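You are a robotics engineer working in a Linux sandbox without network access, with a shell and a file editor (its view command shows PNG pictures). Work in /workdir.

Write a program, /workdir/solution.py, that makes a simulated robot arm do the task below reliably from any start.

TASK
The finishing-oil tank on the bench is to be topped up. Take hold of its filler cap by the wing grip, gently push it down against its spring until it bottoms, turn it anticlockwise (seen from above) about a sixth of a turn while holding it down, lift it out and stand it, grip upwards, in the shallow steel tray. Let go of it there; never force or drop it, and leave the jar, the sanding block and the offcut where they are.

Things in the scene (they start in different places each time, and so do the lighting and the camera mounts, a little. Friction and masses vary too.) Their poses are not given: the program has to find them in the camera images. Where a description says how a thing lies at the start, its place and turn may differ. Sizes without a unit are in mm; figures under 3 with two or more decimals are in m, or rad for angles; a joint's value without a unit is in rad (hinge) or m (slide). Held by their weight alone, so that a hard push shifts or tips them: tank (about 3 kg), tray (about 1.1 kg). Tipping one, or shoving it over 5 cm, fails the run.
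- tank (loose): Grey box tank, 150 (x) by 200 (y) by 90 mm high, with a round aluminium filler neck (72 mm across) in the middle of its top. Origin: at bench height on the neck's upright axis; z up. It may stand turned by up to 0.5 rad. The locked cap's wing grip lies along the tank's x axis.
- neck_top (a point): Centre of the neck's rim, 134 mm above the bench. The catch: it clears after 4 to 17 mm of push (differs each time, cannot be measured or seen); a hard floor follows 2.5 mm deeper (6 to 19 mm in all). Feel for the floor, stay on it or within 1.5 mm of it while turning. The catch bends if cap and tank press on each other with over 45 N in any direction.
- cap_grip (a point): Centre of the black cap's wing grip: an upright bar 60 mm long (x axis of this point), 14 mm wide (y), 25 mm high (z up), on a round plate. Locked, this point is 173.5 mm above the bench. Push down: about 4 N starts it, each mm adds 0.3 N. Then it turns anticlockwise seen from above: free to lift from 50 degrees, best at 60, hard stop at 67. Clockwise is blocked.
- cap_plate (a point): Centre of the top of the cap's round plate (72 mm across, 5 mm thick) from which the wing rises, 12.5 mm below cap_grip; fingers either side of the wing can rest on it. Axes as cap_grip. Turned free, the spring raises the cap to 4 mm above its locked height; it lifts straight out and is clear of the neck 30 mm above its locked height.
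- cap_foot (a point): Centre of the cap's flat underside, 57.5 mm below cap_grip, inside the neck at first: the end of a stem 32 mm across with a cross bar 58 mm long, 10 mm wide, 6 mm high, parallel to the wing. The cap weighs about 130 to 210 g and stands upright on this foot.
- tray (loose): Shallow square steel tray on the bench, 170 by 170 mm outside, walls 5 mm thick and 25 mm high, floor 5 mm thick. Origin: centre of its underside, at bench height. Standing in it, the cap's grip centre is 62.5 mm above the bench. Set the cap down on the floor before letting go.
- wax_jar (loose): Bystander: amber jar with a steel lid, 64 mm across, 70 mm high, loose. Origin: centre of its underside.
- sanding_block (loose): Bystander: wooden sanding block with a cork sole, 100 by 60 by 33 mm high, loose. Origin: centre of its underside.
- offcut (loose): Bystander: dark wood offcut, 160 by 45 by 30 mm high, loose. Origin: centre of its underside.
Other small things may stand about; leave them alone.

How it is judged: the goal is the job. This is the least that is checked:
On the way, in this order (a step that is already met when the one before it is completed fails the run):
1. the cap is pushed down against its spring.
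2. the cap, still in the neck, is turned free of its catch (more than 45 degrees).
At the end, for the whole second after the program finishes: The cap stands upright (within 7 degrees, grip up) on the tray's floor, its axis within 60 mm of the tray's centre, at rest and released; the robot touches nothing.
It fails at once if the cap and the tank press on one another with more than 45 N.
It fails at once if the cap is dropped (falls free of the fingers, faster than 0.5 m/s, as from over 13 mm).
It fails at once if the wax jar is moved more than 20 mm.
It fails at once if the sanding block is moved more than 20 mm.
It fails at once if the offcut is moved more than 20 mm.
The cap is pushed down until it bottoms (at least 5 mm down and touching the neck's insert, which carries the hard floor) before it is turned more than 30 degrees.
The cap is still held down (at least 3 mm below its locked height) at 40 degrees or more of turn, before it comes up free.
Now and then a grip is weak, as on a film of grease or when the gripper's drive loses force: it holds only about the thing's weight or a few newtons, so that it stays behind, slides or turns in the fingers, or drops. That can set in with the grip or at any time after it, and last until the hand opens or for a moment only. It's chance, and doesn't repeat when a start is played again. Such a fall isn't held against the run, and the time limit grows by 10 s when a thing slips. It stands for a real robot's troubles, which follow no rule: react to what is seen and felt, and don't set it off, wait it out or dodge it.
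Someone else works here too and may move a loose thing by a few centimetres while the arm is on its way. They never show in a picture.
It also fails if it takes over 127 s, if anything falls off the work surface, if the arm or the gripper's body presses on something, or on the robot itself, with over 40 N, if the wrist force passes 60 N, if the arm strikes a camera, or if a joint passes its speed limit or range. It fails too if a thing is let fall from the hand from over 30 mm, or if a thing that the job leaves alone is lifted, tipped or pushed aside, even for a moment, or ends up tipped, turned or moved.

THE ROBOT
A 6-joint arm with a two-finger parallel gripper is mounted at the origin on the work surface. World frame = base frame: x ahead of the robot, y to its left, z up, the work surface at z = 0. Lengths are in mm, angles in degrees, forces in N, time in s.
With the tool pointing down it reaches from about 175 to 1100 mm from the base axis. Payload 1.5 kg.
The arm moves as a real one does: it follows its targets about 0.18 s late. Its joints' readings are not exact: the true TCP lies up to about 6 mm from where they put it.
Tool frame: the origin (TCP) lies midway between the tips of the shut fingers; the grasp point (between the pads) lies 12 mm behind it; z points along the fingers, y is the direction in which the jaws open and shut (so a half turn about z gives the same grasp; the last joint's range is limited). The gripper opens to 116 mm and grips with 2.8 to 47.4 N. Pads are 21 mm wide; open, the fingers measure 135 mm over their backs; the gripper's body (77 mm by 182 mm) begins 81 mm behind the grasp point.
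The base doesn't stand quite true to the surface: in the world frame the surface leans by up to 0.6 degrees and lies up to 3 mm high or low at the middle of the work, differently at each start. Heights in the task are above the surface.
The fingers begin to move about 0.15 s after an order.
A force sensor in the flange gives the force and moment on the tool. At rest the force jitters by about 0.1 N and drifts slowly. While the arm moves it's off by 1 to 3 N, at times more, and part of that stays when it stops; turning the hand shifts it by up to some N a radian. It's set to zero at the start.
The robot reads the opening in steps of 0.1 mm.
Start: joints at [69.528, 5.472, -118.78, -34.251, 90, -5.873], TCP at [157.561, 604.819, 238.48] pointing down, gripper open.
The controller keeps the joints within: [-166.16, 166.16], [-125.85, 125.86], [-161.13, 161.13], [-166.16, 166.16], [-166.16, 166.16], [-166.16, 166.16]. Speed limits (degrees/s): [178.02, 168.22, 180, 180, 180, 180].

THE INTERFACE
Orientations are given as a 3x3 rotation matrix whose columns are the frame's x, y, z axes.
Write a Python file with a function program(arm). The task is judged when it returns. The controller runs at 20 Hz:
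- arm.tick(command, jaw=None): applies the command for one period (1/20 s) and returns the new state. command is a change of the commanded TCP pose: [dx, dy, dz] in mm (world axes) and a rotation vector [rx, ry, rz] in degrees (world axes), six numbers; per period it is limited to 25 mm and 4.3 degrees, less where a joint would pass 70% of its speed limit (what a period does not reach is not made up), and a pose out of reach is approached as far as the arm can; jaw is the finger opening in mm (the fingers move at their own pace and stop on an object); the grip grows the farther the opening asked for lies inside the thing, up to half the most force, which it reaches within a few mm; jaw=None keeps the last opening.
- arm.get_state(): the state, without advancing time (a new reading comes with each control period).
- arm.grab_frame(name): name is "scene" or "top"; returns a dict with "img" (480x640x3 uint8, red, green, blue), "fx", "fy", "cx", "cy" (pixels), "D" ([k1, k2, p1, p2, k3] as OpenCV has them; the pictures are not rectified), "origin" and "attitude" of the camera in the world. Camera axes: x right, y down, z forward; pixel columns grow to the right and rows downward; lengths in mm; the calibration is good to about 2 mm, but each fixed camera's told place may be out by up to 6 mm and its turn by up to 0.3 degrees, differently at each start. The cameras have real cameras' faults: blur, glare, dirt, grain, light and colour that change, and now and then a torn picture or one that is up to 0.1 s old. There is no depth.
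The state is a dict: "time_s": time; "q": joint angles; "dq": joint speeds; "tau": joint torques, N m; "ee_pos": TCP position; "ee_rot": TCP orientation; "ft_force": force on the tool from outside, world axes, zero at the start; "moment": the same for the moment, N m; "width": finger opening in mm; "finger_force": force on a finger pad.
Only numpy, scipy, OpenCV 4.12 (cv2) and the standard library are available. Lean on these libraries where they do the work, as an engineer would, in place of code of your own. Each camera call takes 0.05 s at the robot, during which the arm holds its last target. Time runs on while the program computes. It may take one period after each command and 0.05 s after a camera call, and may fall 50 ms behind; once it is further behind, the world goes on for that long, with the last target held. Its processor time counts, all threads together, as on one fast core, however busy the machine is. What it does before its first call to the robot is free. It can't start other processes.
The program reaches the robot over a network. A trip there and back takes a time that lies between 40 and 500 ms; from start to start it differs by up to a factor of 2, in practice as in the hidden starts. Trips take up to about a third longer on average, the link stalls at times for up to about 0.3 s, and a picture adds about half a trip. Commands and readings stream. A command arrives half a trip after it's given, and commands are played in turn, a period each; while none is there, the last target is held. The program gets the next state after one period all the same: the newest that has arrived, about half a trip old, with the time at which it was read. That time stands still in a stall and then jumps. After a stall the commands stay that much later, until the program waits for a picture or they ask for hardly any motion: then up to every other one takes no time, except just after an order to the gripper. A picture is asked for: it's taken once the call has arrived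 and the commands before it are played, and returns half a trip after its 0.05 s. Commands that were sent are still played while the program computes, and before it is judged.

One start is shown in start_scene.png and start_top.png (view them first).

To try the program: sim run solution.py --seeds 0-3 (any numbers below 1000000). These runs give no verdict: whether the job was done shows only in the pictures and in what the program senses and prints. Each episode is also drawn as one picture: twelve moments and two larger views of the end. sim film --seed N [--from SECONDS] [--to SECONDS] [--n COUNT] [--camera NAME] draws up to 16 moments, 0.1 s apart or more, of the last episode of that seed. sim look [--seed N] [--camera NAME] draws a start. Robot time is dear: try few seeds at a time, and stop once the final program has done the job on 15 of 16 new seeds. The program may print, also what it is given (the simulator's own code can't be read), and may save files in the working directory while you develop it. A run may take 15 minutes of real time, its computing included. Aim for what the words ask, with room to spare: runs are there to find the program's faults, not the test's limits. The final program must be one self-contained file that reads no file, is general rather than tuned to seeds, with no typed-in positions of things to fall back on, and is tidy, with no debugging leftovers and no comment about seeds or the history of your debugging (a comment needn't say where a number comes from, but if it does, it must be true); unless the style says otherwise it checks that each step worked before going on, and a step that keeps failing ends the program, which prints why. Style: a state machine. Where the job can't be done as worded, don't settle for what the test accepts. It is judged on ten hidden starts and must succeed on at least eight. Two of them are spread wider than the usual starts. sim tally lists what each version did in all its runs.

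View /workdir/start_scene.png

View /workdir/start_top.png

```bash
cd /workdir; ls -la; sim --help; nproc; python3 -c "import cv2,scipy,numpy;print(cv2.__version__,scipy.__version__,numpy.__version__)"; python3 -c "import matplotlib"
```

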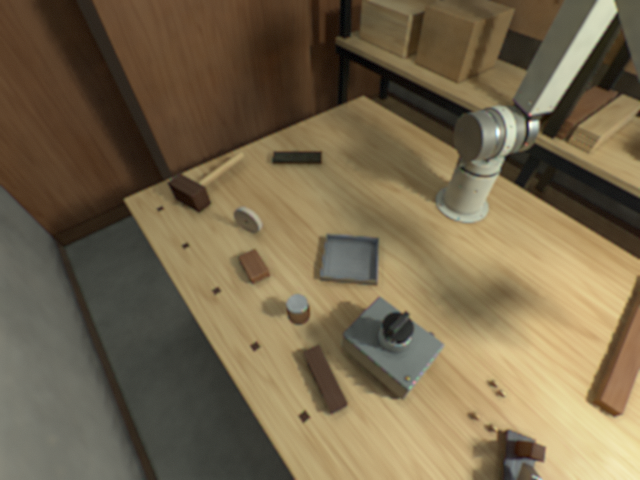

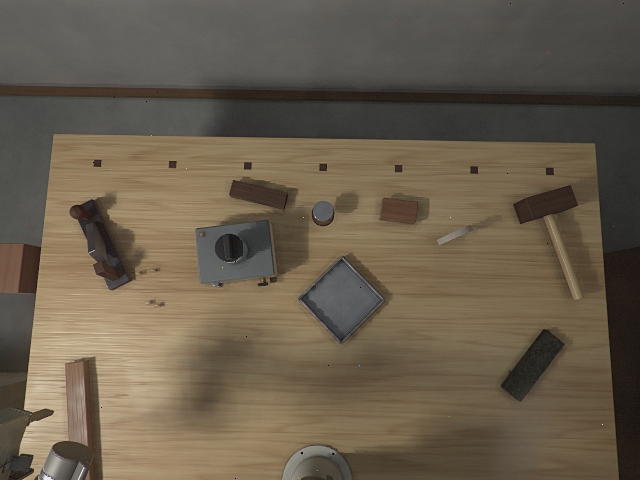

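```text
total 768
drwxr-xr-x  3 agent agent   4096 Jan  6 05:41 .
drwxr-xr-x 23 root  root    4096 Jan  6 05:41 ..
drwxr-xr-x  2 agent agent   4096 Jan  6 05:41 pics
-rw-r--r--  1 agent agent 395791 Jan  1  1970 start_scene.png
-rw-r--r--  1 agent agent 374633 Jan  1  1970 start_top.png
usage: sim [-h] {run,look,film,tally} ...

positional arguments:
  {run,look,film,tally}

options:
  -h, --help            show this help message and exit
4
4.12.0 1.16.1 2.3.5
Traceback (most recent call last):
  File "<string>", line 1, in <module>
    import matplotlib
ModuleNotFoundError: No module named 'matplotlib'
```

```bash
cd /workdir; sim run --help; sim look --help; sim film --help; sim tally --help; ls pics
cat > probe.py <<'E'
import numpy as np, pickle, time, os
def program(arm):
    s=arm.get_state(); print(s)
    fr={n:[arm.grab_frame(n) for i in range(3)] for n in ('top','scene')}
    for n in fr: print({k:v for k,v in fr[n][0].items() if k!='img'})
    print(arm.get_state()['time_s'])
    pickle.dump(fr,open('data/f_%d.pkl'%(time.time_ns()%10**10),'wb'))
E
mkdir -p data; sim run probe.py --seeds 0-1; ls data pics
```

```text
usage: sim run [-h] [--seeds SEEDS] [--film] program

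positional arguments:
  program

options:
  -h, --help     show this help message and exit
  --seeds SEEDS
  --film
usage: sim look [-h] [--seed SEED] [--camera CAMERA]

options:
  -h, --help       show this help message and exit
  --seed SEED
  --camera CAMERA
usage: sim film [-h] [--seed SEED] [--from START] [--to STOP] [--n N]
                [--camera CAMERA]

options:
  -h, --help       show this help message and exit
  --seed SEED
  --from START
  --to STOP
  --n N
  --camera CAMERA
usage: sim tally [-h] [program]

positional arguments:
  program

options:
  -h, --help  show this help message and exit
seed 0: ran (4.18 s)
  peaks (forces smoothed over 0.04 s; joint_speed as a share of its limit): {'wrist_N': 0.02, 'joint_speed': 0.0}
  printed:
    {'time_s': 0.0, 'q': array([  69.52789571,    5.50127801, -118.82064425,  -34.23267101,
             90.0002529 ,   -5.87423669]), 'dq': array([ 0.0764834 , -0.05034145, -0.14306442, -0.09279111, -0.12063603,
            0.01720257]), 'tau': array([ 2.09803233e-02, -2.88237572e+01,  2.07719933e+01, -2.40551562e+00,
           -7.81369330e-03,  1.49276788e-02]), 'ee_pos': array([157.40050191, 604.37390221, 237.69426597]), 'ee_rot': array([[ 2.52032920e-01,  9.67718505e-01, -5.48952349e-04],
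           [ 9.67717421e-01, -2.52033465e-01, -1.45780180e-03],
           [-1.54909615e-03, -1.63816705e-04, -9.99998787e-01]]), 'ft_force': array([0., 0., 0.]), 'moment': array([-4.04107623e-05, -5.68592336e-04,  3.43947417e-04]), 'finger_force': 0.0, 'width': 116.04}
    {'fx': 455.19999999999993, 'fy': 455.19999999999993, 'cx': 319.5, 'cy': 239.5, 'D': array([-0.,  0.,  0.,  0.,  0.]), 'origin': array([ 454.86373715,  -20.18408233, 1254.94876015]), 'attitude': array([[-0.00732293, -0.98980638,  0.14223118],
           [-0.99996645,  0.0077707 ,  0.00259299],
           [-0.00367179, -0.14220742, -0.98983007]])}
    {'fx': 332.2857142857143, 'fy': 332.2857142857143, 'cx': 325.7857142857143, 'cy': 260.64285714285717, 'D': array([-0.0284,  0.    ,  0.    ,  0.    ,  0.    ]), 'origin': array([889.99105571, 390.99029395, 877.36561221]), 'attitude': array([[-0.81663174,  0.48118194, -0.31871076],
           [ 0.57705413,  0.69123848, -0.43496883],
           [ 0.011006  , -0.53912271, -0.84215531]])}
    2.7333
seed 1: ran (4.76 s)
  peaks (forces smoothed over 0.04 s; joint_speed as a share of its limit): {'wrist_N': 0.05, 'joint_speed': 0.0}
  printed:
    {'time_s': 0.0, 'q': array([  69.52881066,    5.50152234, -118.8219859 ,  -34.23328186,
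             90.00057719,   -5.87248169]), 'dq': array([-0.03131732,  0.03062437, -0.13931419,  0.0439422 ,  0.17103729,
            0.10849383]), 'tau': array([ -0.15194389, -28.50123767,  16.46801182,  -2.4073555 ,
             0.02864206,   0.03472958]), 'ee_pos': array([157.38614001, 604.36770226, 237.67992377]), 'ee_rot': array([[ 2.52047100e-01,  9.67714806e-01, -5.60183864e-04],
           [ 9.67713702e-01, -2.52047664e-01, -1.47177534e-03],
           [-1.56545182e-03, -1.71140895e-04, -9.99998760e-01]]), 'ft_force': array([0., 0., 0.]), 'moment': array([0.00659031, 0.00439329, 0.0024833 ]), 'finger_force': 0.0, 'width': 116.04}
    {'fx': 455.19999999999993, 'fy': 455.19999999999993, 'cx': 319.5, 'cy': 239.5, 'D': array([-0.,  0.,  0.,  0.,  0.]), 'origin': array([ 446.81107469,   -2.24623548, 1275.28624762]), 'attitude': array([[-0.02032442, -0.98965135,  0.14204622],
           [-0.99979164,  0.0203876 , -0.00101073],
           [-0.00189571, -0.14203716, -0.98985951]])}
    {'fx': 332.2857142857143, 'fy': 332.2857142857143, 'cx': 325.7857142857143, 'cy': 260.64285714285717, 'D': array([-0.0284,  0.    ,  0.    ,  0.    ,  0.    ]), 'origin': array([899.94199802, 372.65343904, 832.99134715]), 'attitude': array([[-0.79028054,  0.50874269, -0.34152238],
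           [ 0.61265565,  0.66557695, -0.42621636],
           [ 0.01047496, -0.54606611, -0.83767659]])}
    3.2917
2 run
data:
f_1903585702.pkl
f_2732395327.pkl

pics:
```

```bash
cd /workdir; rm data/*; sed -i 's/; print(s)//; /for n in fr: print/d; s/range(3)/range(2)/; s/time.time_ns()%10\*\*10/len(os.listdir("data"))/' probe.py; cat probe.py; for s in $(seq 0 15); do sim run probe.py --seeds $s | head -1; done; ls data; sim look --seed 3; sim look --seed 3 --camera foo; ls pics
```

```text
import numpy as np, pickle, time, os
def program(arm):
    s=arm.get_state()
    fr={n:[arm.grab_frame(n) for i in range(2)] for n in ('top','scene')}
    print(arm.get_state()['time_s'])
    pickle.dump(fr,open('data/f_%d.pkl'%(len(os.listdir("data"))),'wb'))
seed 0: ran (3.25 s)
seed 1: ran (3.61 s)
seed 2: ran (3.26 s)
seed 3: ran (3.2 s)
seed 4: ran (3.47 s)
seed 5: ran (3.06 s)
seed 6: ran (3.55 s)
seed 7: ran (3.73 s)
seed 8: ran (3.17 s)
seed 9: ran (3.18 s)
seed 10: ran (3.38 s)
seed 11: ran (3.37 s)
seed 12: ran (2.96 s)
seed 13: ran (3.62 s)
seed 14: ran (3.18 s)
seed 15: ran (2.87 s)
f_0.pkl
f_1.pkl
f_10.pkl
f_11.pkl
f_12.pkl
f_13.pkl
f_14.pkl
f_15.pkl
f_2.pkl
f_3.pkl
f_4.pkl
f_5.pkl
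f_6.pkl
f_7.pkl
f_8.pkl
f_9.pkl
picture: /workdir/pics/look_1.png
look_1.png
refused: cameras: scene, top
```

```bash
cd /workdir; cat > mont.py <<'E'
import pickle,cv2,numpy as np
F=[pickle.load(open(f'data/f_{i}.pkl','rb')) for i in range(16)]
for n in('top','scene'):
    ims=[f[n][0]['img'][...,::-1] for f in F]
    ims=[i[110:410,120:520] if n=='top' else i[180:480,150:550] for i in ims]
    cv2.imwrite(f'm_{n}.png',np.vstack([np.hstack(ims[r*4:r*4+4]) for r in range(4)]))
for f in F: print(f['top'][0]['origin'].round(),f['scene'][0]['origin'].round())
E
python3 mont.py
```

View /workdir/m_top.png

View /workdir/m_scene.png

```text
[ 455.  -20. 1255.] [890. 391. 877.]
[ 447.   -2. 1275.] [900. 373. 833.]
[ 445.    5. 1280.] [907. 397. 860.]
[ 449.   -6. 1276.] [900. 384. 861.]
[ 446.  -13. 1279.] [910. 413. 860.]
[ 448.   -3. 1263.] [896. 376. 862.]
[ 484.  -20. 1269.] [898. 387. 867.]
[ 429.  -22. 1257.] [878. 374. 840.]
[ 472.    7. 1271.] [925. 395. 832.]
[4.560e+02 1.000e+00 1.278e+03] [903. 406. 841.]
[ 483.  -15. 1285.] [899. 398. 858.]
[ 439.   -7. 1281.] [881. 415. 855.]
[ 447.   12. 1266.] [890. 406. 870.]
[ 480.   -9. 1281.] [920. 393. 860.]
[ 462.    2. 1270.] [905. 389. 852.]
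[ 442.   -8. 1276.] [890. 365. 845.]
```

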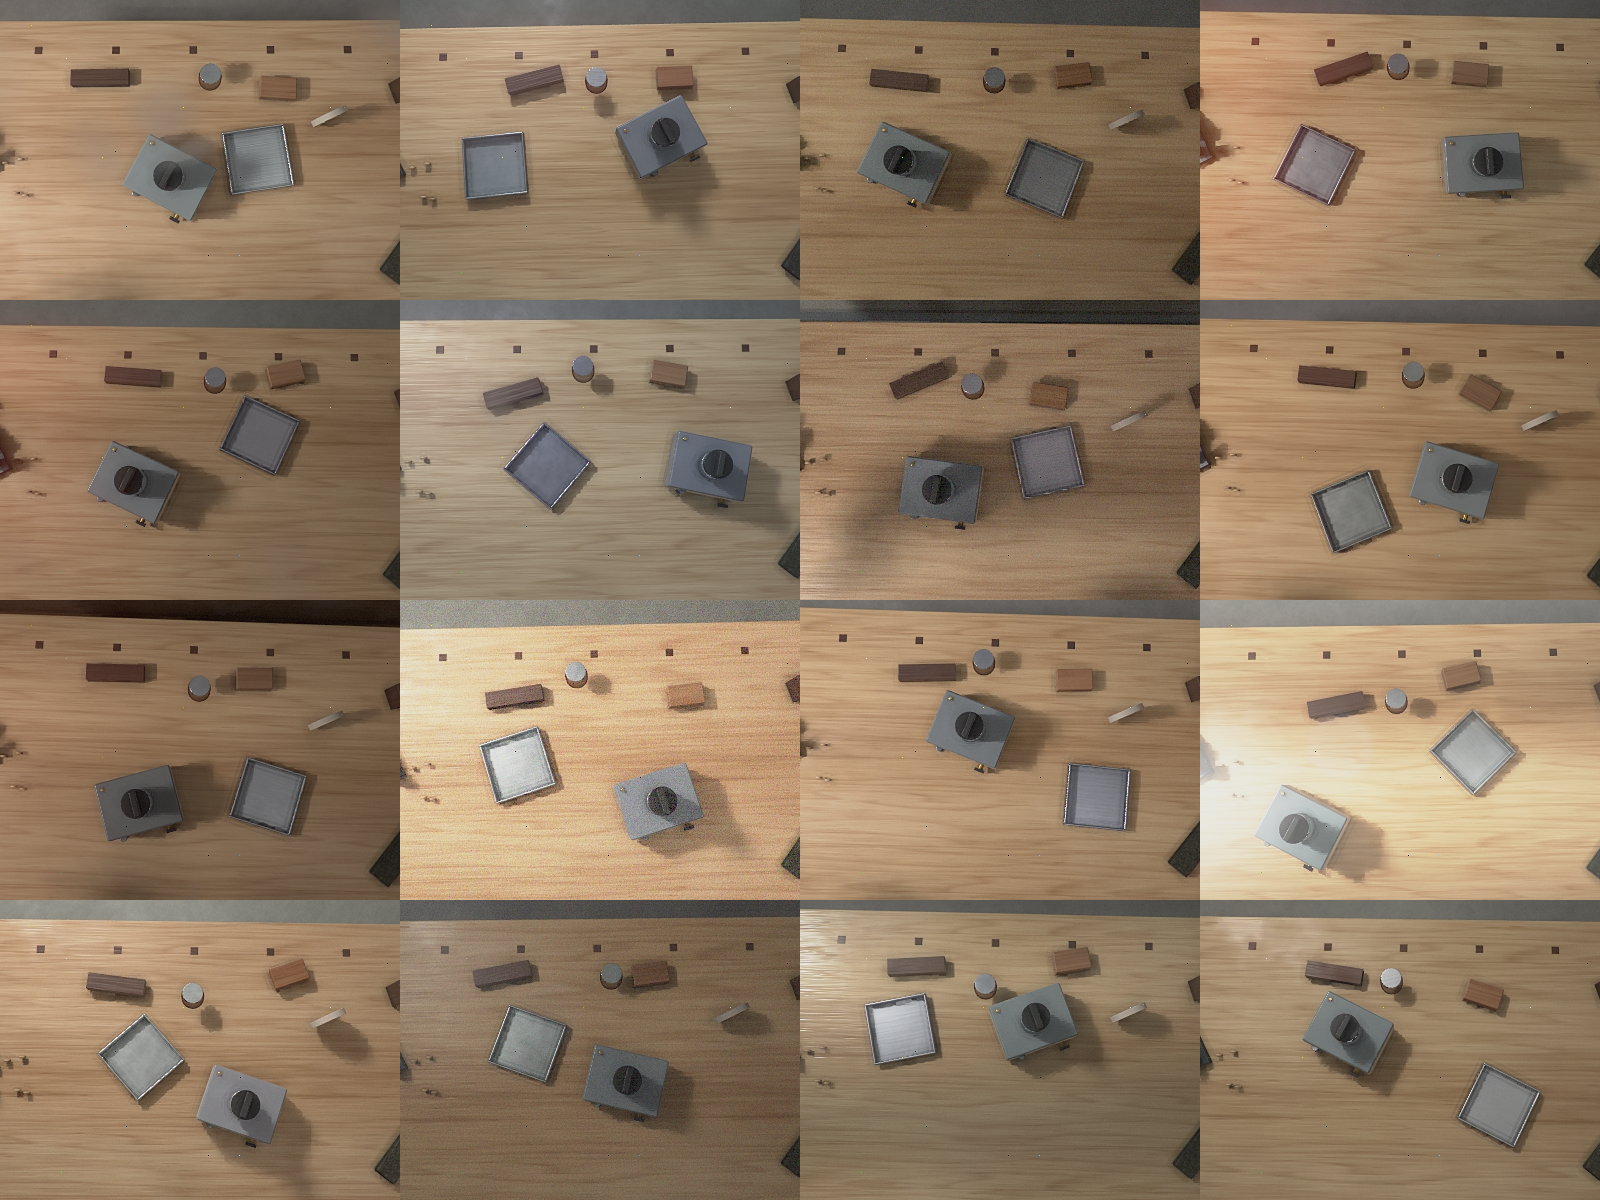

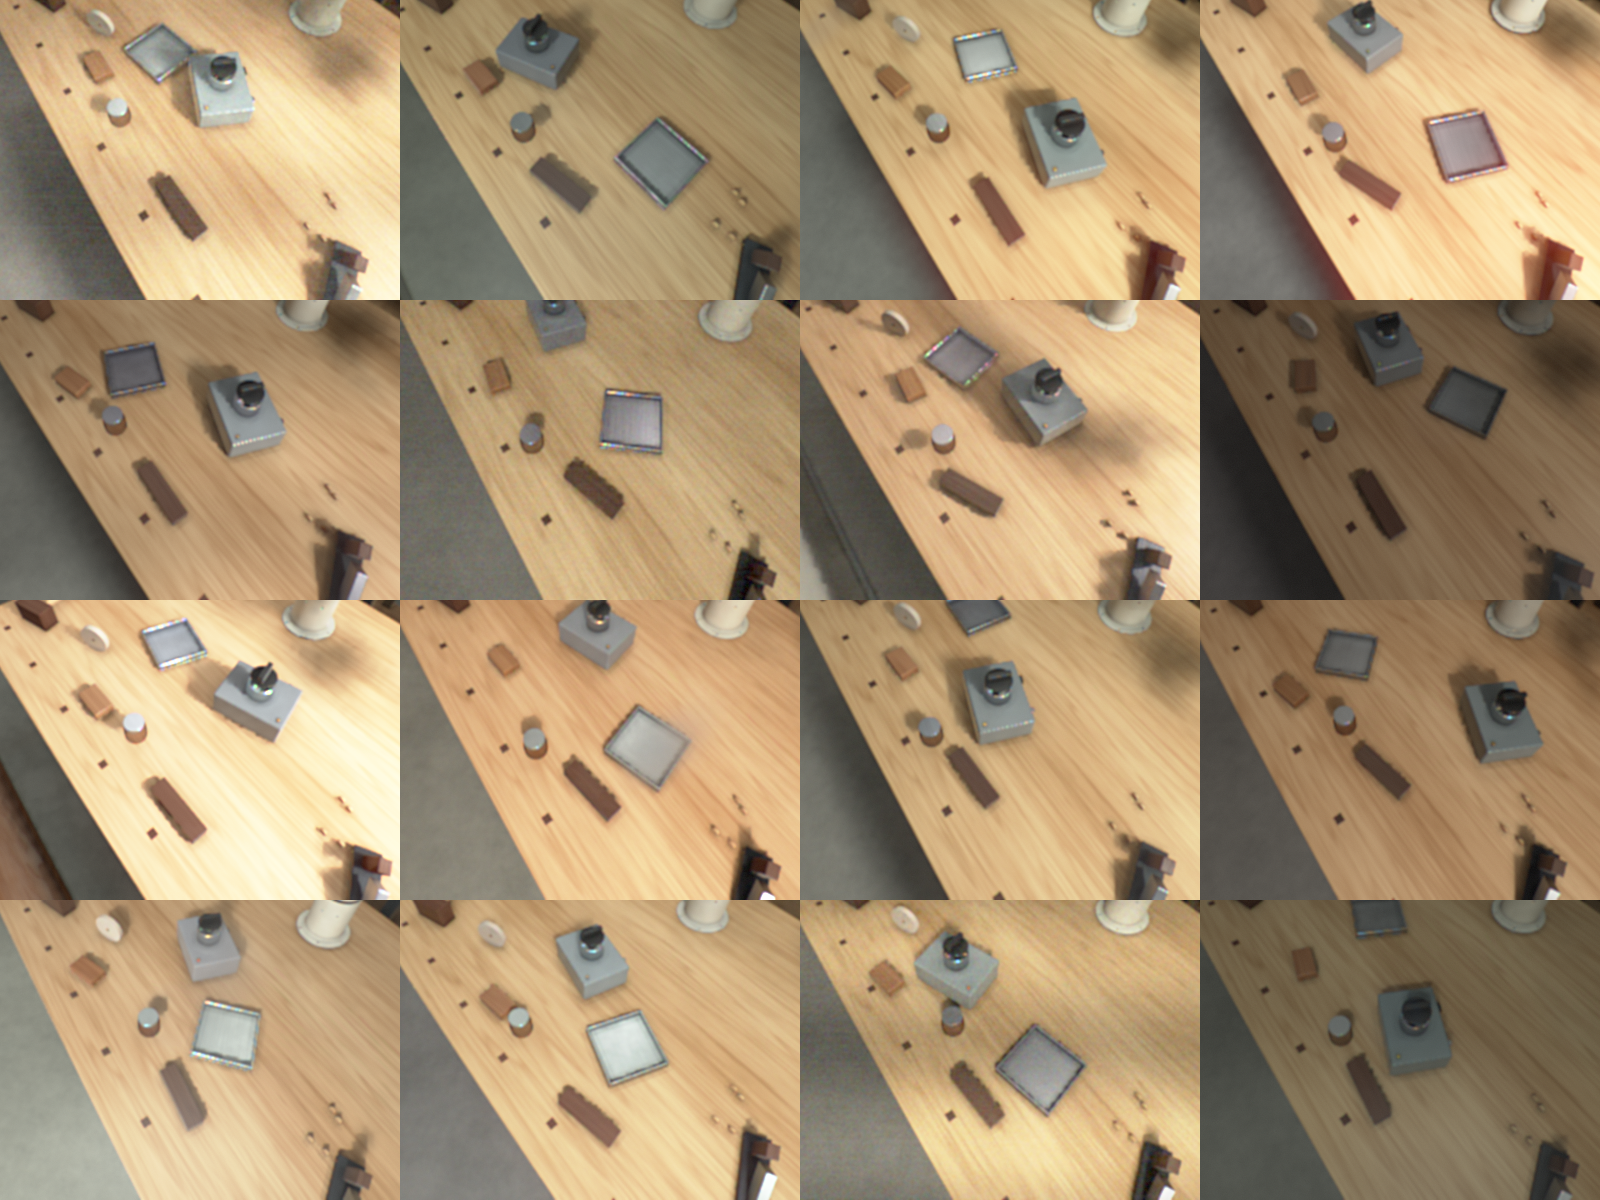

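```bash
cd /workdir; cat > mont2.py <<'E'
import pickle,cv2,numpy as np
F=[pickle.load(open(f'data/f_{i}.pkl','rb')) for i in range(16)]
def ch(im):
    f=cv2.GaussianBlur(im.astype(np.float32),(0,0),0.8)
    c=np.log((f[...,0]+8)/(f[...,2]+8))
    return np.clip(60+c*200,0,255).astype(np.uint8)
rows=[]
ims=[ch(f['top'][0]['img'])[110:410,120:520] for f in F[4:12]]+[ch(f['scene'][0]['img'])[150:450,150:550] for f in F[4:12]]
cv2.imwrite('m.png',np.vstack([np.hstack(ims[r*4:r*4+4]) for r in range(4)]))
a=[cv2.resize(F[3]['top'][0]['img'][220:320,350:460,::-1],None,fx=6,fy=6,interpolation=cv2.INTER_CUBIC),cv2.resize(F[2]['scene'][0]['img'][270:370,360:470,::-1],None,fx=6,fy=6,interpolation=cv2.INTER_CUBIC)]
cv2.imwrite('z.png',np.hstack(a))
E
python3 mont2.py
```

View /workdir/m.png

View /workdir/z.png

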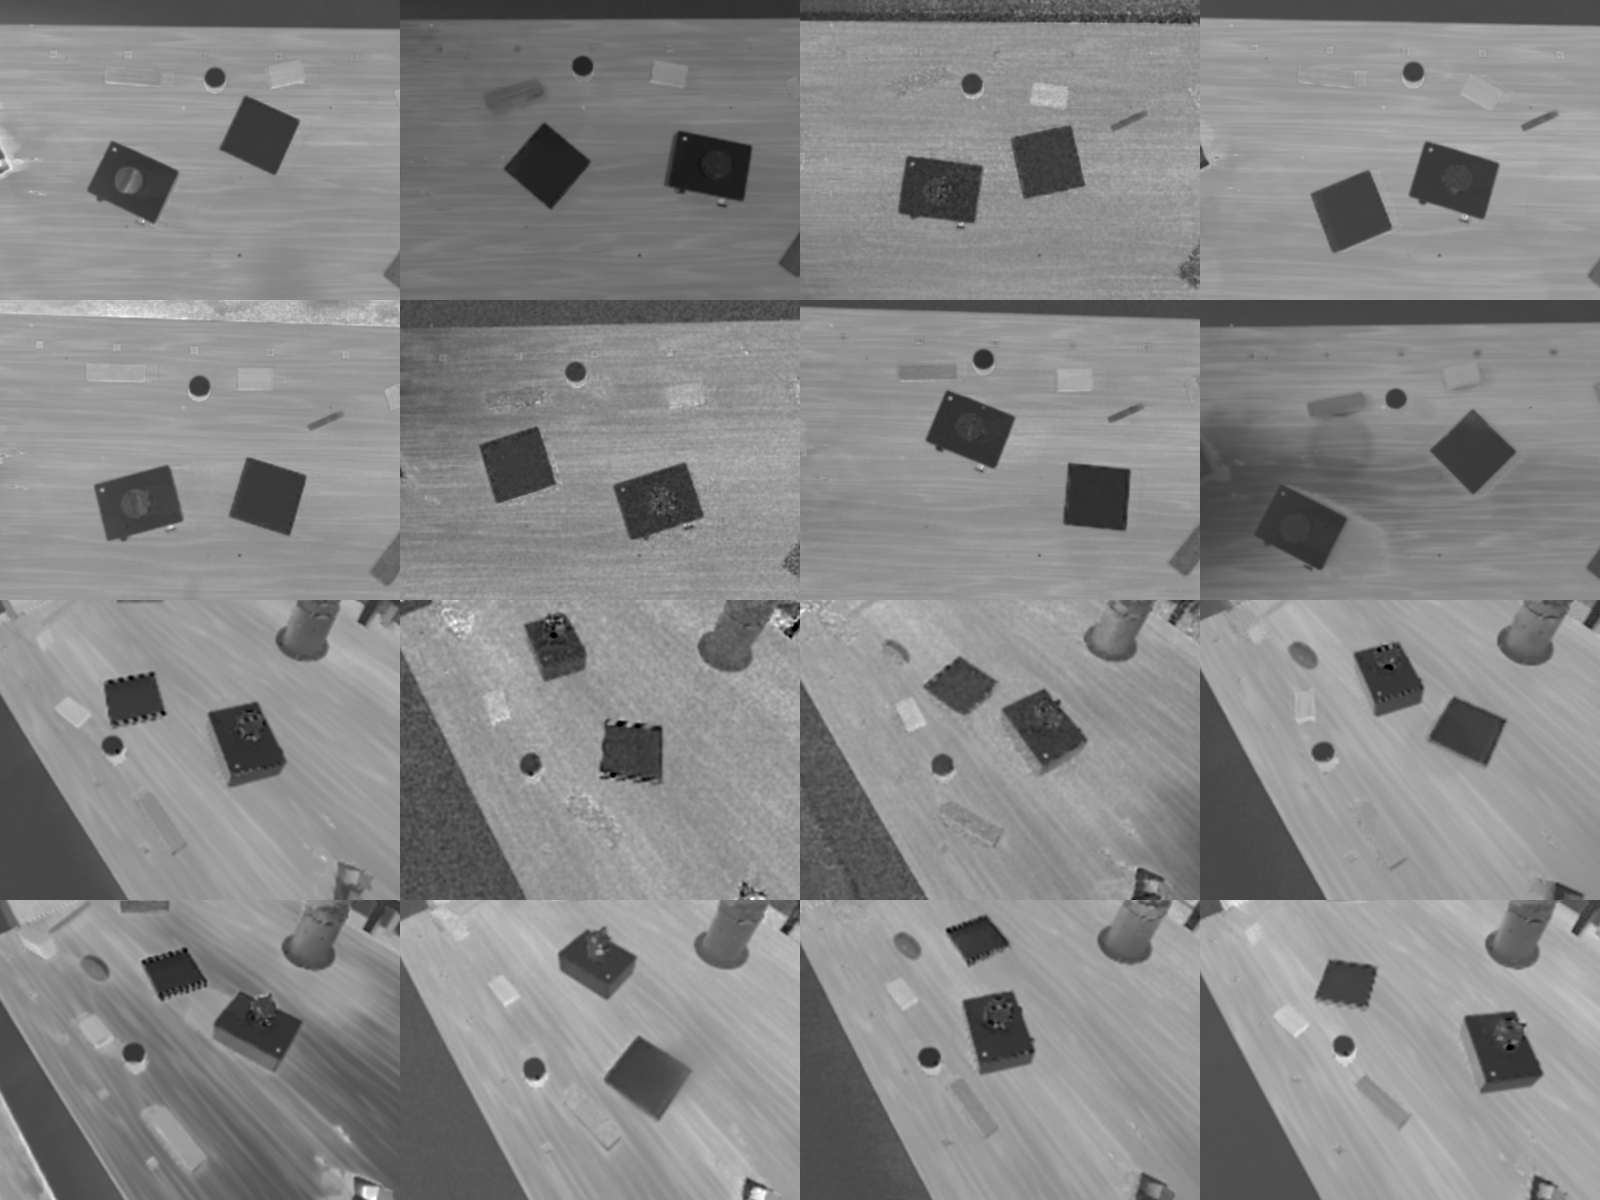

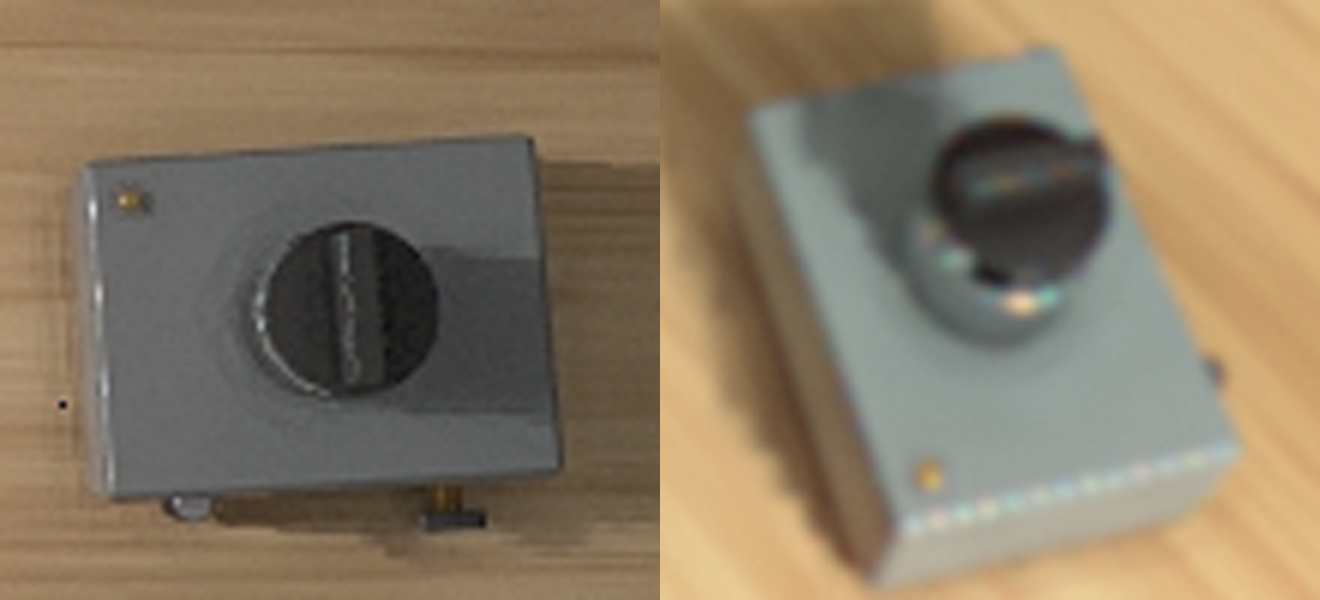

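```bash
cd /workdir; cat > vis.py <<'E'
import cv2
import numpy as np
from scipy.ndimage import map_coordinates
from scipy.optimize import minimize
from scipy.spatial.transform import Rotation

cv2.setNumThreads(1)

TANK = (150.0, 200.0, 90.0)
TRAY = (170.0, 170.0, 25.0)
PLATE_Z = 161.0
PLATE_RADIUS = 36.0


def turn(yaw):
    """Rotation about the upright axis, in degrees."""
    return Rotation.from_euler("z", yaw, degrees=True).as_matrix()


class View:
    """One undistorted picture. `warmth` is log(red / blue): high on wood, low on grey metal, blind to shadows."""

    def __init__(self, frame):
        self.K = np.array([[frame["fx"], 0, frame["cx"]], [0, frame["fy"], frame["cy"]], [0, 0, 1.0]])
        self.origin = np.asarray(frame["origin"], float)
        self.P = self.K @ np.asarray(frame["attitude"], float).T
        img = cv2.undistort(frame["img"], self.K, np.asarray(frame["D"], float))
        self.log = np.log(cv2.GaussianBlur(img.astype(np.float32), (0, 0), 0.8) + 8)
        self.warmth = self.log[..., 0] - self.log[..., 2]
        self.light = self.log.mean(axis=2)

    def project(self, points):
        p = (points - self.origin) @ self.P.T
        return p[..., :2] / p[..., 2:]

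    def plan(self, image, z, corner, shape, step):
        """`image` resampled on the level plane at height z: rows along x, columns along y."""
        H = self.P @ np.column_stack([[0, step, 0], [step, 0, 0], np.r_[corner, z] - self.origin])
        return cv2.warpPerspective(image, H, shape[::-1], flags=cv2.INTER_LINEAR | cv2.WARP_INVERSE_MAP,
                                   borderMode=cv2.BORDER_REPLICATE)


def sample(image, pixels):
    return map_coordinates(image, [pixels[..., 1], pixels[..., 0]], order=1, mode="nearest")


def outline(view, box, pose, spacing):
    """Points along the silhouette of a box at pose (x, y, yaw), and their outward normals in the picture."""
    corners = np.array([[x * box[0], y * box[1], z * box[2]] for x in (-.5, .5) for y in (-.5, .5) for z in (0, 1)])
    corners = corners @ turn(pose[2]).T + [pose[0], pose[1], 0]
    px = view.project(corners)
    hull = cv2.convexHull(px.astype(np.float32), returnPoints=False).ravel()
    points, normals = [], []
    for a, b in zip(hull, np.roll(hull, -1)):
        d = px[b] - px[a]
        n = int(np.hypot(*d) / spacing)
        if n < 2:
            continue
        points.append(corners[a] + np.outer((np.arange(n) + 1) / (n + 1), corners[b] - corners[a]))
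        normals.append(np.tile(np.array([d[1], -d[0]]) / np.hypot(*d), (n, 1)))
    return np.vstack(points), np.vstack(normals)


def edge_steps(view, points, normals, reach):
    """Rise in warmth across the outline, squashed to -1..1 so that no single edge dominates."""
    px = view.project(points)
    return np.tanh((sample(view.warmth, px + reach * normals) - sample(view.warmth, px - reach * normals)) / 0.25)


def fit_box(views, shifts, box, guess, span, yaw_span):
    """Best pose of a box near `guess`, and its score. shifts[i] is the bias with which views[i] sees the pose."""
    offsets = np.arange(-span, span + 1, 4.0)
    grid = np.array([[x, y, 0] for x in offsets for y in offsets])
    best = (-np.inf, None)
    for yaw in np.arange(-yaw_span, yaw_span + 1, 4.0):
        pose = np.asarray(guess) + [0, 0, yaw]
        score = 0
        for view, shift in zip(views, shifts):
            points, normals = outline(view, box, pose + shift, 5)
            score = score + edge_steps(view, points + grid[:, None], normals, 2.0).mean(axis=1)
        k = np.argmax(score)
        if score[k] > best[0]:
            best = (score[k], pose + grid[k])
    start = best[1]
    models = [outline(view, box, start + shift, 1.5) for view, shift in zip(views, shifts)]

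    def cost(delta):
        total = 0
        for view, shift, (points, normals) in zip(views, shifts, models):
            centre = np.r_[(start + shift)[:2], 0]
            moved = (points - centre) @ turn(delta[2]).T + centre + [delta[0], delta[1], 0]
            total -= edge_steps(view, moved, normals, 1.0).mean()
        return total / len(views)

    result = minimize(cost, np.zeros(3), method="Nelder-Mead",
                      options=dict(initial_simplex=np.vstack([np.zeros(3), 2 * np.eye(3)]), xatol=0.05, fatol=1e-4))
    return start + result.x, -result.fun


def box_candidates(view, box, yaws, count=4):
    """The likeliest poses of a grey box anywhere in front of the robot, from the picture taken from above."""
    step, corner, shape = 4.0, np.array([120.0, -640.0]), (210, 320)
    plan = view.plan(view.warmth, box[2], corner, shape, step)
    gx, gy = np.mgrid[-38:39, -38:39] * step
    scores = []
    for yaw in yaws:
        c, s = np.cos(np.radians(yaw)), np.sin(np.radians(yaw))
        u, v = c * gx + s * gy, c * gy - s * gx
        sides = []
        for across, along, half, half_along in ((u, v, box[0] / 2, box[1] / 2), (v, u, box[1] / 2, box[0] / 2)):
            for sign in (1, -1):
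                d = np.where(abs(along) < half_along - 8, sign * across - half, np.inf)
                outer, inner = (d > 4) & (d < 20), (d < 0) & (d > -16)
                kernel = (outer / outer.sum() - inner / inner.sum()).astype(np.float32)
                sides.append(cv2.filter2D(plan, -1, kernel))
        scores.append(np.mean(np.sort(sides, axis=0)[:2], axis=0))
    which, score = np.argmax(scores, axis=0), np.max(scores, axis=0)
    poses = []
    for _ in range(count):
        i, j = np.unravel_index(np.argmax(score), shape)
        poses.append(np.r_[corner + step * np.array([i, j]), yaws[which[i, j]]])
        cv2.circle(score, (int(j), int(i)), 20, -1.0, -1)
    return poses


def cap_darkness(view, xy):
    """How much darker the place of the cap's plate is than the tank's top around it."""
    angles = np.radians(np.arange(0, 360, 10))
    ring = np.column_stack([np.cos(angles), np.sin(angles), 0 * angles])
    plate = sample(view.light, view.project(np.r_[xy, PLATE_Z] + 24 * ring))
    top = sample(view.light, view.project(np.r_[xy, TANK[2]] + 66 * ring))
    return np.median(top) - np.median(plate)
E
cat > tv.py <<'E'
from vis import *
import pickle,time
out=[]
for i in range(16):
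    f=pickle.load(open(f'data/f_{i}.pkl','rb'))
    t=time.process_time()
    T,S=View(f['top'][0]),View(f['scene'][0]); T2,S2=View(f['top'][1]),View(f['scene'][1])
    Z=[np.zeros(3)]
    print('seed',i)
    for nm,box,yaws in(('tank',TANK,np.arange(-48,49,6)),('tray',TRAY,np.arange(-45,45,6))):
        c=[fit_box([T],Z,box,p,12,4) for p in box_candidates(T,box,yaws,3)]
        c.sort(key=lambda r:-r[1])
        p=c[0][0]; ps,ss=fit_box([S],Z,box,p,28,4)
        p2,_=fit_box([T2],Z,box,p,12,4); ps2,_=fit_box([S2],Z,box,p,28,4)
        print('  ',nm,p.round(1),[(round(x[1],2),round(float(cap_darkness(T,x[0][:2])),2)) for x in c].__repr__().replace('np.float32','').replace('np.float64',''),'scene',(ps-p).round(1),round(ss,2),'rep',(p2-p).round(1),(ps2-ps).round(1))
    print('  t',round(time.process_time()-t,2))
E
python3 tv.py
```

```text
seed 0
   tank [502.   60.9 -27.8] [((0.69), 0.7), ((0.35), -0.07), ((0.06), 0.07)] scene [-13.2  -6.3   0.7] 0.45 rep [0. 0. 0.] [-0.2 -0.4 -0.6]
   tray [ 551.7 -173.3    8.2] [((0.81), -0.08), ((0.19), -0.03), ((0.16), 0.35)] scene [-14.4  -6.8  -0.8] 0.55 rep [-0.  -0.1 -0. ] [ 0.  -3.1  0.8]
  t 0.59
seed 1
   tank [ 598.2 -164.8   26.1] [((0.63), 0.63), ((0.32), 0.01), ((0.07), -0.16)] scene [  4.7 -10.2  -0.7] 0.48 rep [-0.   0.1 -0.1] [ 0.2 -0.4 -0.1]
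   tray [534.7 290.1   4.8] [((0.72), -0.05), ((0.36), 0.1), ((0.25), -0.08)] scene [  6.1 -11.2  -0.3] 0.7 rep [-0. -0.  0.] [-0. -0. -0.]
  t 0.58
seed 2
   tank [534.9 234.1 -23.2] [((0.74), 0.89), ((0.4), -0.0), ((0.08), -0.09)] scene [-8.1  3.9 -0.1] 0.53 rep [ 0.3  0.3 -0.1] [-0. -0.  0.]
   tray [ 502.1 -143.9  -21.6] [((0.82), -0.06), ((0.37), 1.04), ((0.28), -0.05)] scene [-5.2 10.3  0.1] 0.71 rep [ 0.1 -0.1 -0.1] [-0.2  0.1 -0.1]
  t 0.59
seed 3
   tank [ 518.6 -210.1    4.5] [((0.67), 0.7), ((0.45), -0.06), ((0.05), -0.01)] scene [ 4.3  5.4 -3.1] 0.38 rep [-0. -0.  0.] [0.  0.2 0.1]
   tray [508.4 244.3 -23.8] [((0.72), -0.09), ((0.38), 0.38), ((0.1), -0.01)] scene [-2.2  1.7 -0. ] 0.5 rep [0. 0. 0.] [-0.1  0.1  0. ]
  t 0.58
seed 4
   tank [488.2 179.8 -24. ] [((0.65), 0.77), ((0.57), -0.05), ((0.07), -0.02)] scene [-8.8 -7.8  0.3] 0.56 rep [0.1 0.  0. ] [0. 0. 0.]
   tray [ 624.5 -159.8  -24.6] [((0.82), -0.07), ((0.18), 0.61), ((0.03), 0.03)] scene [ -5.2 -10.3   0.6] 0.71 rep [0.1 0.  0. ] [0.  0.2 0.1]
  t 0.57
seed 5
   tank [ 513.4 -298.5  -11.8] [((0.5), 0.6), ((0.33), -0.03), ((0.05), -0.05)] scene [  1.8 -14.6  -0.6] 0.55 rep [-0.   0.   0.1] [-0.4 -0.4 -0.2]
   tray [525.2 129.1 -40.9] [((0.69), -0.08), ((0.35), 0.29), ((0.19), 0.02)] scene [-0.3 -5.2  0.8] 0.59 rep [0.  0.1 0. ] [ 0.3 -0.1 -0.1]
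  t 0.57
seed 6
   tank [469.8 134.8  -6.8] [((0.73), 0.6), ((0.34), -0.08), ((0.08), -0.36)] scene [ 5.1 -0.4 -0.6] 0.46 rep [-0.1 -0.1  0.1] [-1.2  0.2  0.2]
   tray [ 547.2 -148.2   12.6] [((0.78), -0.07), ((0.37), 0.1), ((0.27), 0.01)] scene [ 0.9 -3.4 -0.4] 0.54 rep [-0.  -0.4 -0.2] [ 0.3  0.8 -0.4]
  t 0.57
seed 7
   tank [ 494.9 -134.1  -15.5] [((0.8), 0.75), ((0.36), -0.04), ((0.08), -0.02)] scene [-8.8 -0.2 -0.1] 0.5 rep [0. 0. 0.] [ 0.   0.6 -0.3]
   tray [406.4 134.   24. ] [((0.8), -0.1), ((0.4), 0.6), ((0.26), -0.01)] scene [-7.6  3.3 -0.5] 0.58 rep [0. 0. 0.] [-0.3 -0.  -0.1]
  t 0.59
seed 8
   tank [425.4 126.5  16.3] [((0.73), 0.66), ((0.37), -0.05), ((0.05), -0.03)] scene [-2.6  0.9  0.3] 0.39 rep [-0.  -0.   0.1] [ 0.  0. -0.]
   tray [ 448.8 -218.8  -16.2] [((0.82), -0.06), ((0.35), 0.58), ((0.13), -0.0)] scene [ 5.4  1.3 -0.9] 0.66 rep [-0.1  0.  -0. ] [ 0.  -0.1 -0. ]
  t 0.59
seed 9
   tank [ 441.1 -156.    15.8] [((0.76), 0.77), ((0.44), -0.1), ((0.22), -0.02)] scene [-13.9  -2.8  -0.9] 0.58 rep [-0.  -0.3  0.1] [-0.3 -0.2  0.3]
   tray [549.7 221.3  16.6] [((0.8), -0.12), ((0.22), -0.0), ((0.2), 0.24)] scene [-11.6  -0.2  -0. ] 0.59 rep [-0.  -0.1  0.1] [ 0.1 -0.   0. ]
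  t 0.6
seed 10
   tank [599.3  59.7 -20.1] [((0.78), 0.71), ((0.4), -0.09), ((0.1), -0.02)] scene [-0.6  1.7 -0.5] 0.55 rep [ 0. -0. -0.] [ 0.2 -0.1 -0.2]
   tray [ 427.9 -291.1   -4.3] [((0.83), -0.02), ((0.41), 0.7), ((0.28), 0.0)] scene [-3.   2.6 -0.7] 0.63 rep [-0.  0. -0.] [ 0.2 -0.3  0.2]
  t 0.58
seed 11
   tank [ 574.4 -210.1   43.6] [((0.31), -0.06), ((0.26), 0.37), ((0.03), 0.01)] scene [ 4.4 -3.3  0.7] 0.27 rep [-0.3  0.3 -0.1] [-0.3 -0.2 -0.3]
   tray [ 565.3 -196.4  -46.3] [((0.67), 0.01), ((0.3), 0.34), ((0.04), 0.01)] scene [ 5.6 -0.7  0. ] 0.61 rep [-0.2  0.3 -0. ] [-0.1  0.   0. ]
  t 0.6
seed 12
   tank [ 426.5 -120.1  -18.4] [((0.77), 0.82), ((0.37), -0.04), ((0.07), -0.16)] scene [ 0.8 -7.5 -0.5] 0.53 rep [ 0. -0. -0.] [-0.1 -0.1  0. ]
   tray [551.6 147.7  41.7] [((0.81), -0.08), ((0.34), 0.69), ((0.27), -0.03)] scene [ 0.3 -5.   0.1] 0.61 rep [0. 0. 0.] [0.  0.1 0.1]
  t 0.56
seed 13
   tank [488.3 -66.6 -13.7] [((0.77), 0.7), ((0.34), -0.08), ((0.06), -0.02)] scene [-13.2  -7.   -0.9] 0.55 rep [-0.1 -0.1 -0. ] [-0.  -0.1 -0. ]
   tray [594.  201.6 -20.2] [((0.72), -0.15), ((0.37), 0.55), ((0.08), -0.09)] scene [-14.5  -8.6  -0. ] 0.73 rep [-0.  -0.1 -0. ] [0.  0.1 0. ]
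  t 0.57
seed 14
   tank [625.  -98.8  20.6] [((0.68), 0.71), ((0.43), -0.22), ((0.12), -0.06)] scene [-1.  -2.  -0.4] 0.54 rep [ 0.   0.  -0.1] [ 0.3 -0.8 -0.4]
   tray [602.7 262.8  12.5] [((0.7), -0.2), ((0.37), 0.62), ((0.2), -0.02)] scene [ 0.1 -2.5 -0.1] 0.7 rep [ 0.  0. -0.] [-0.   0.   0.1]
  t 0.57
seed 15
   tank [600.2 146.7 -26.2] [((0.62), 0.55), ((0.34), -0.07), ((0.07), -0.08)] scene [-0.2 -2.7 -0.5] 0.51 rep [ 0.1 -0.1  0. ] [-0.  -0.  -0.1]
   tray [ 414.5 -262.5  -26.3] [((0.79), -0.05), ((0.36), 0.49), ((0.26), -0.05)] scene [ 1.9  5.7 -0.2] 0.58 rep [ 0. -0.  0.] [ 0.1 -0.1 -0. ]
  t 0.56
```

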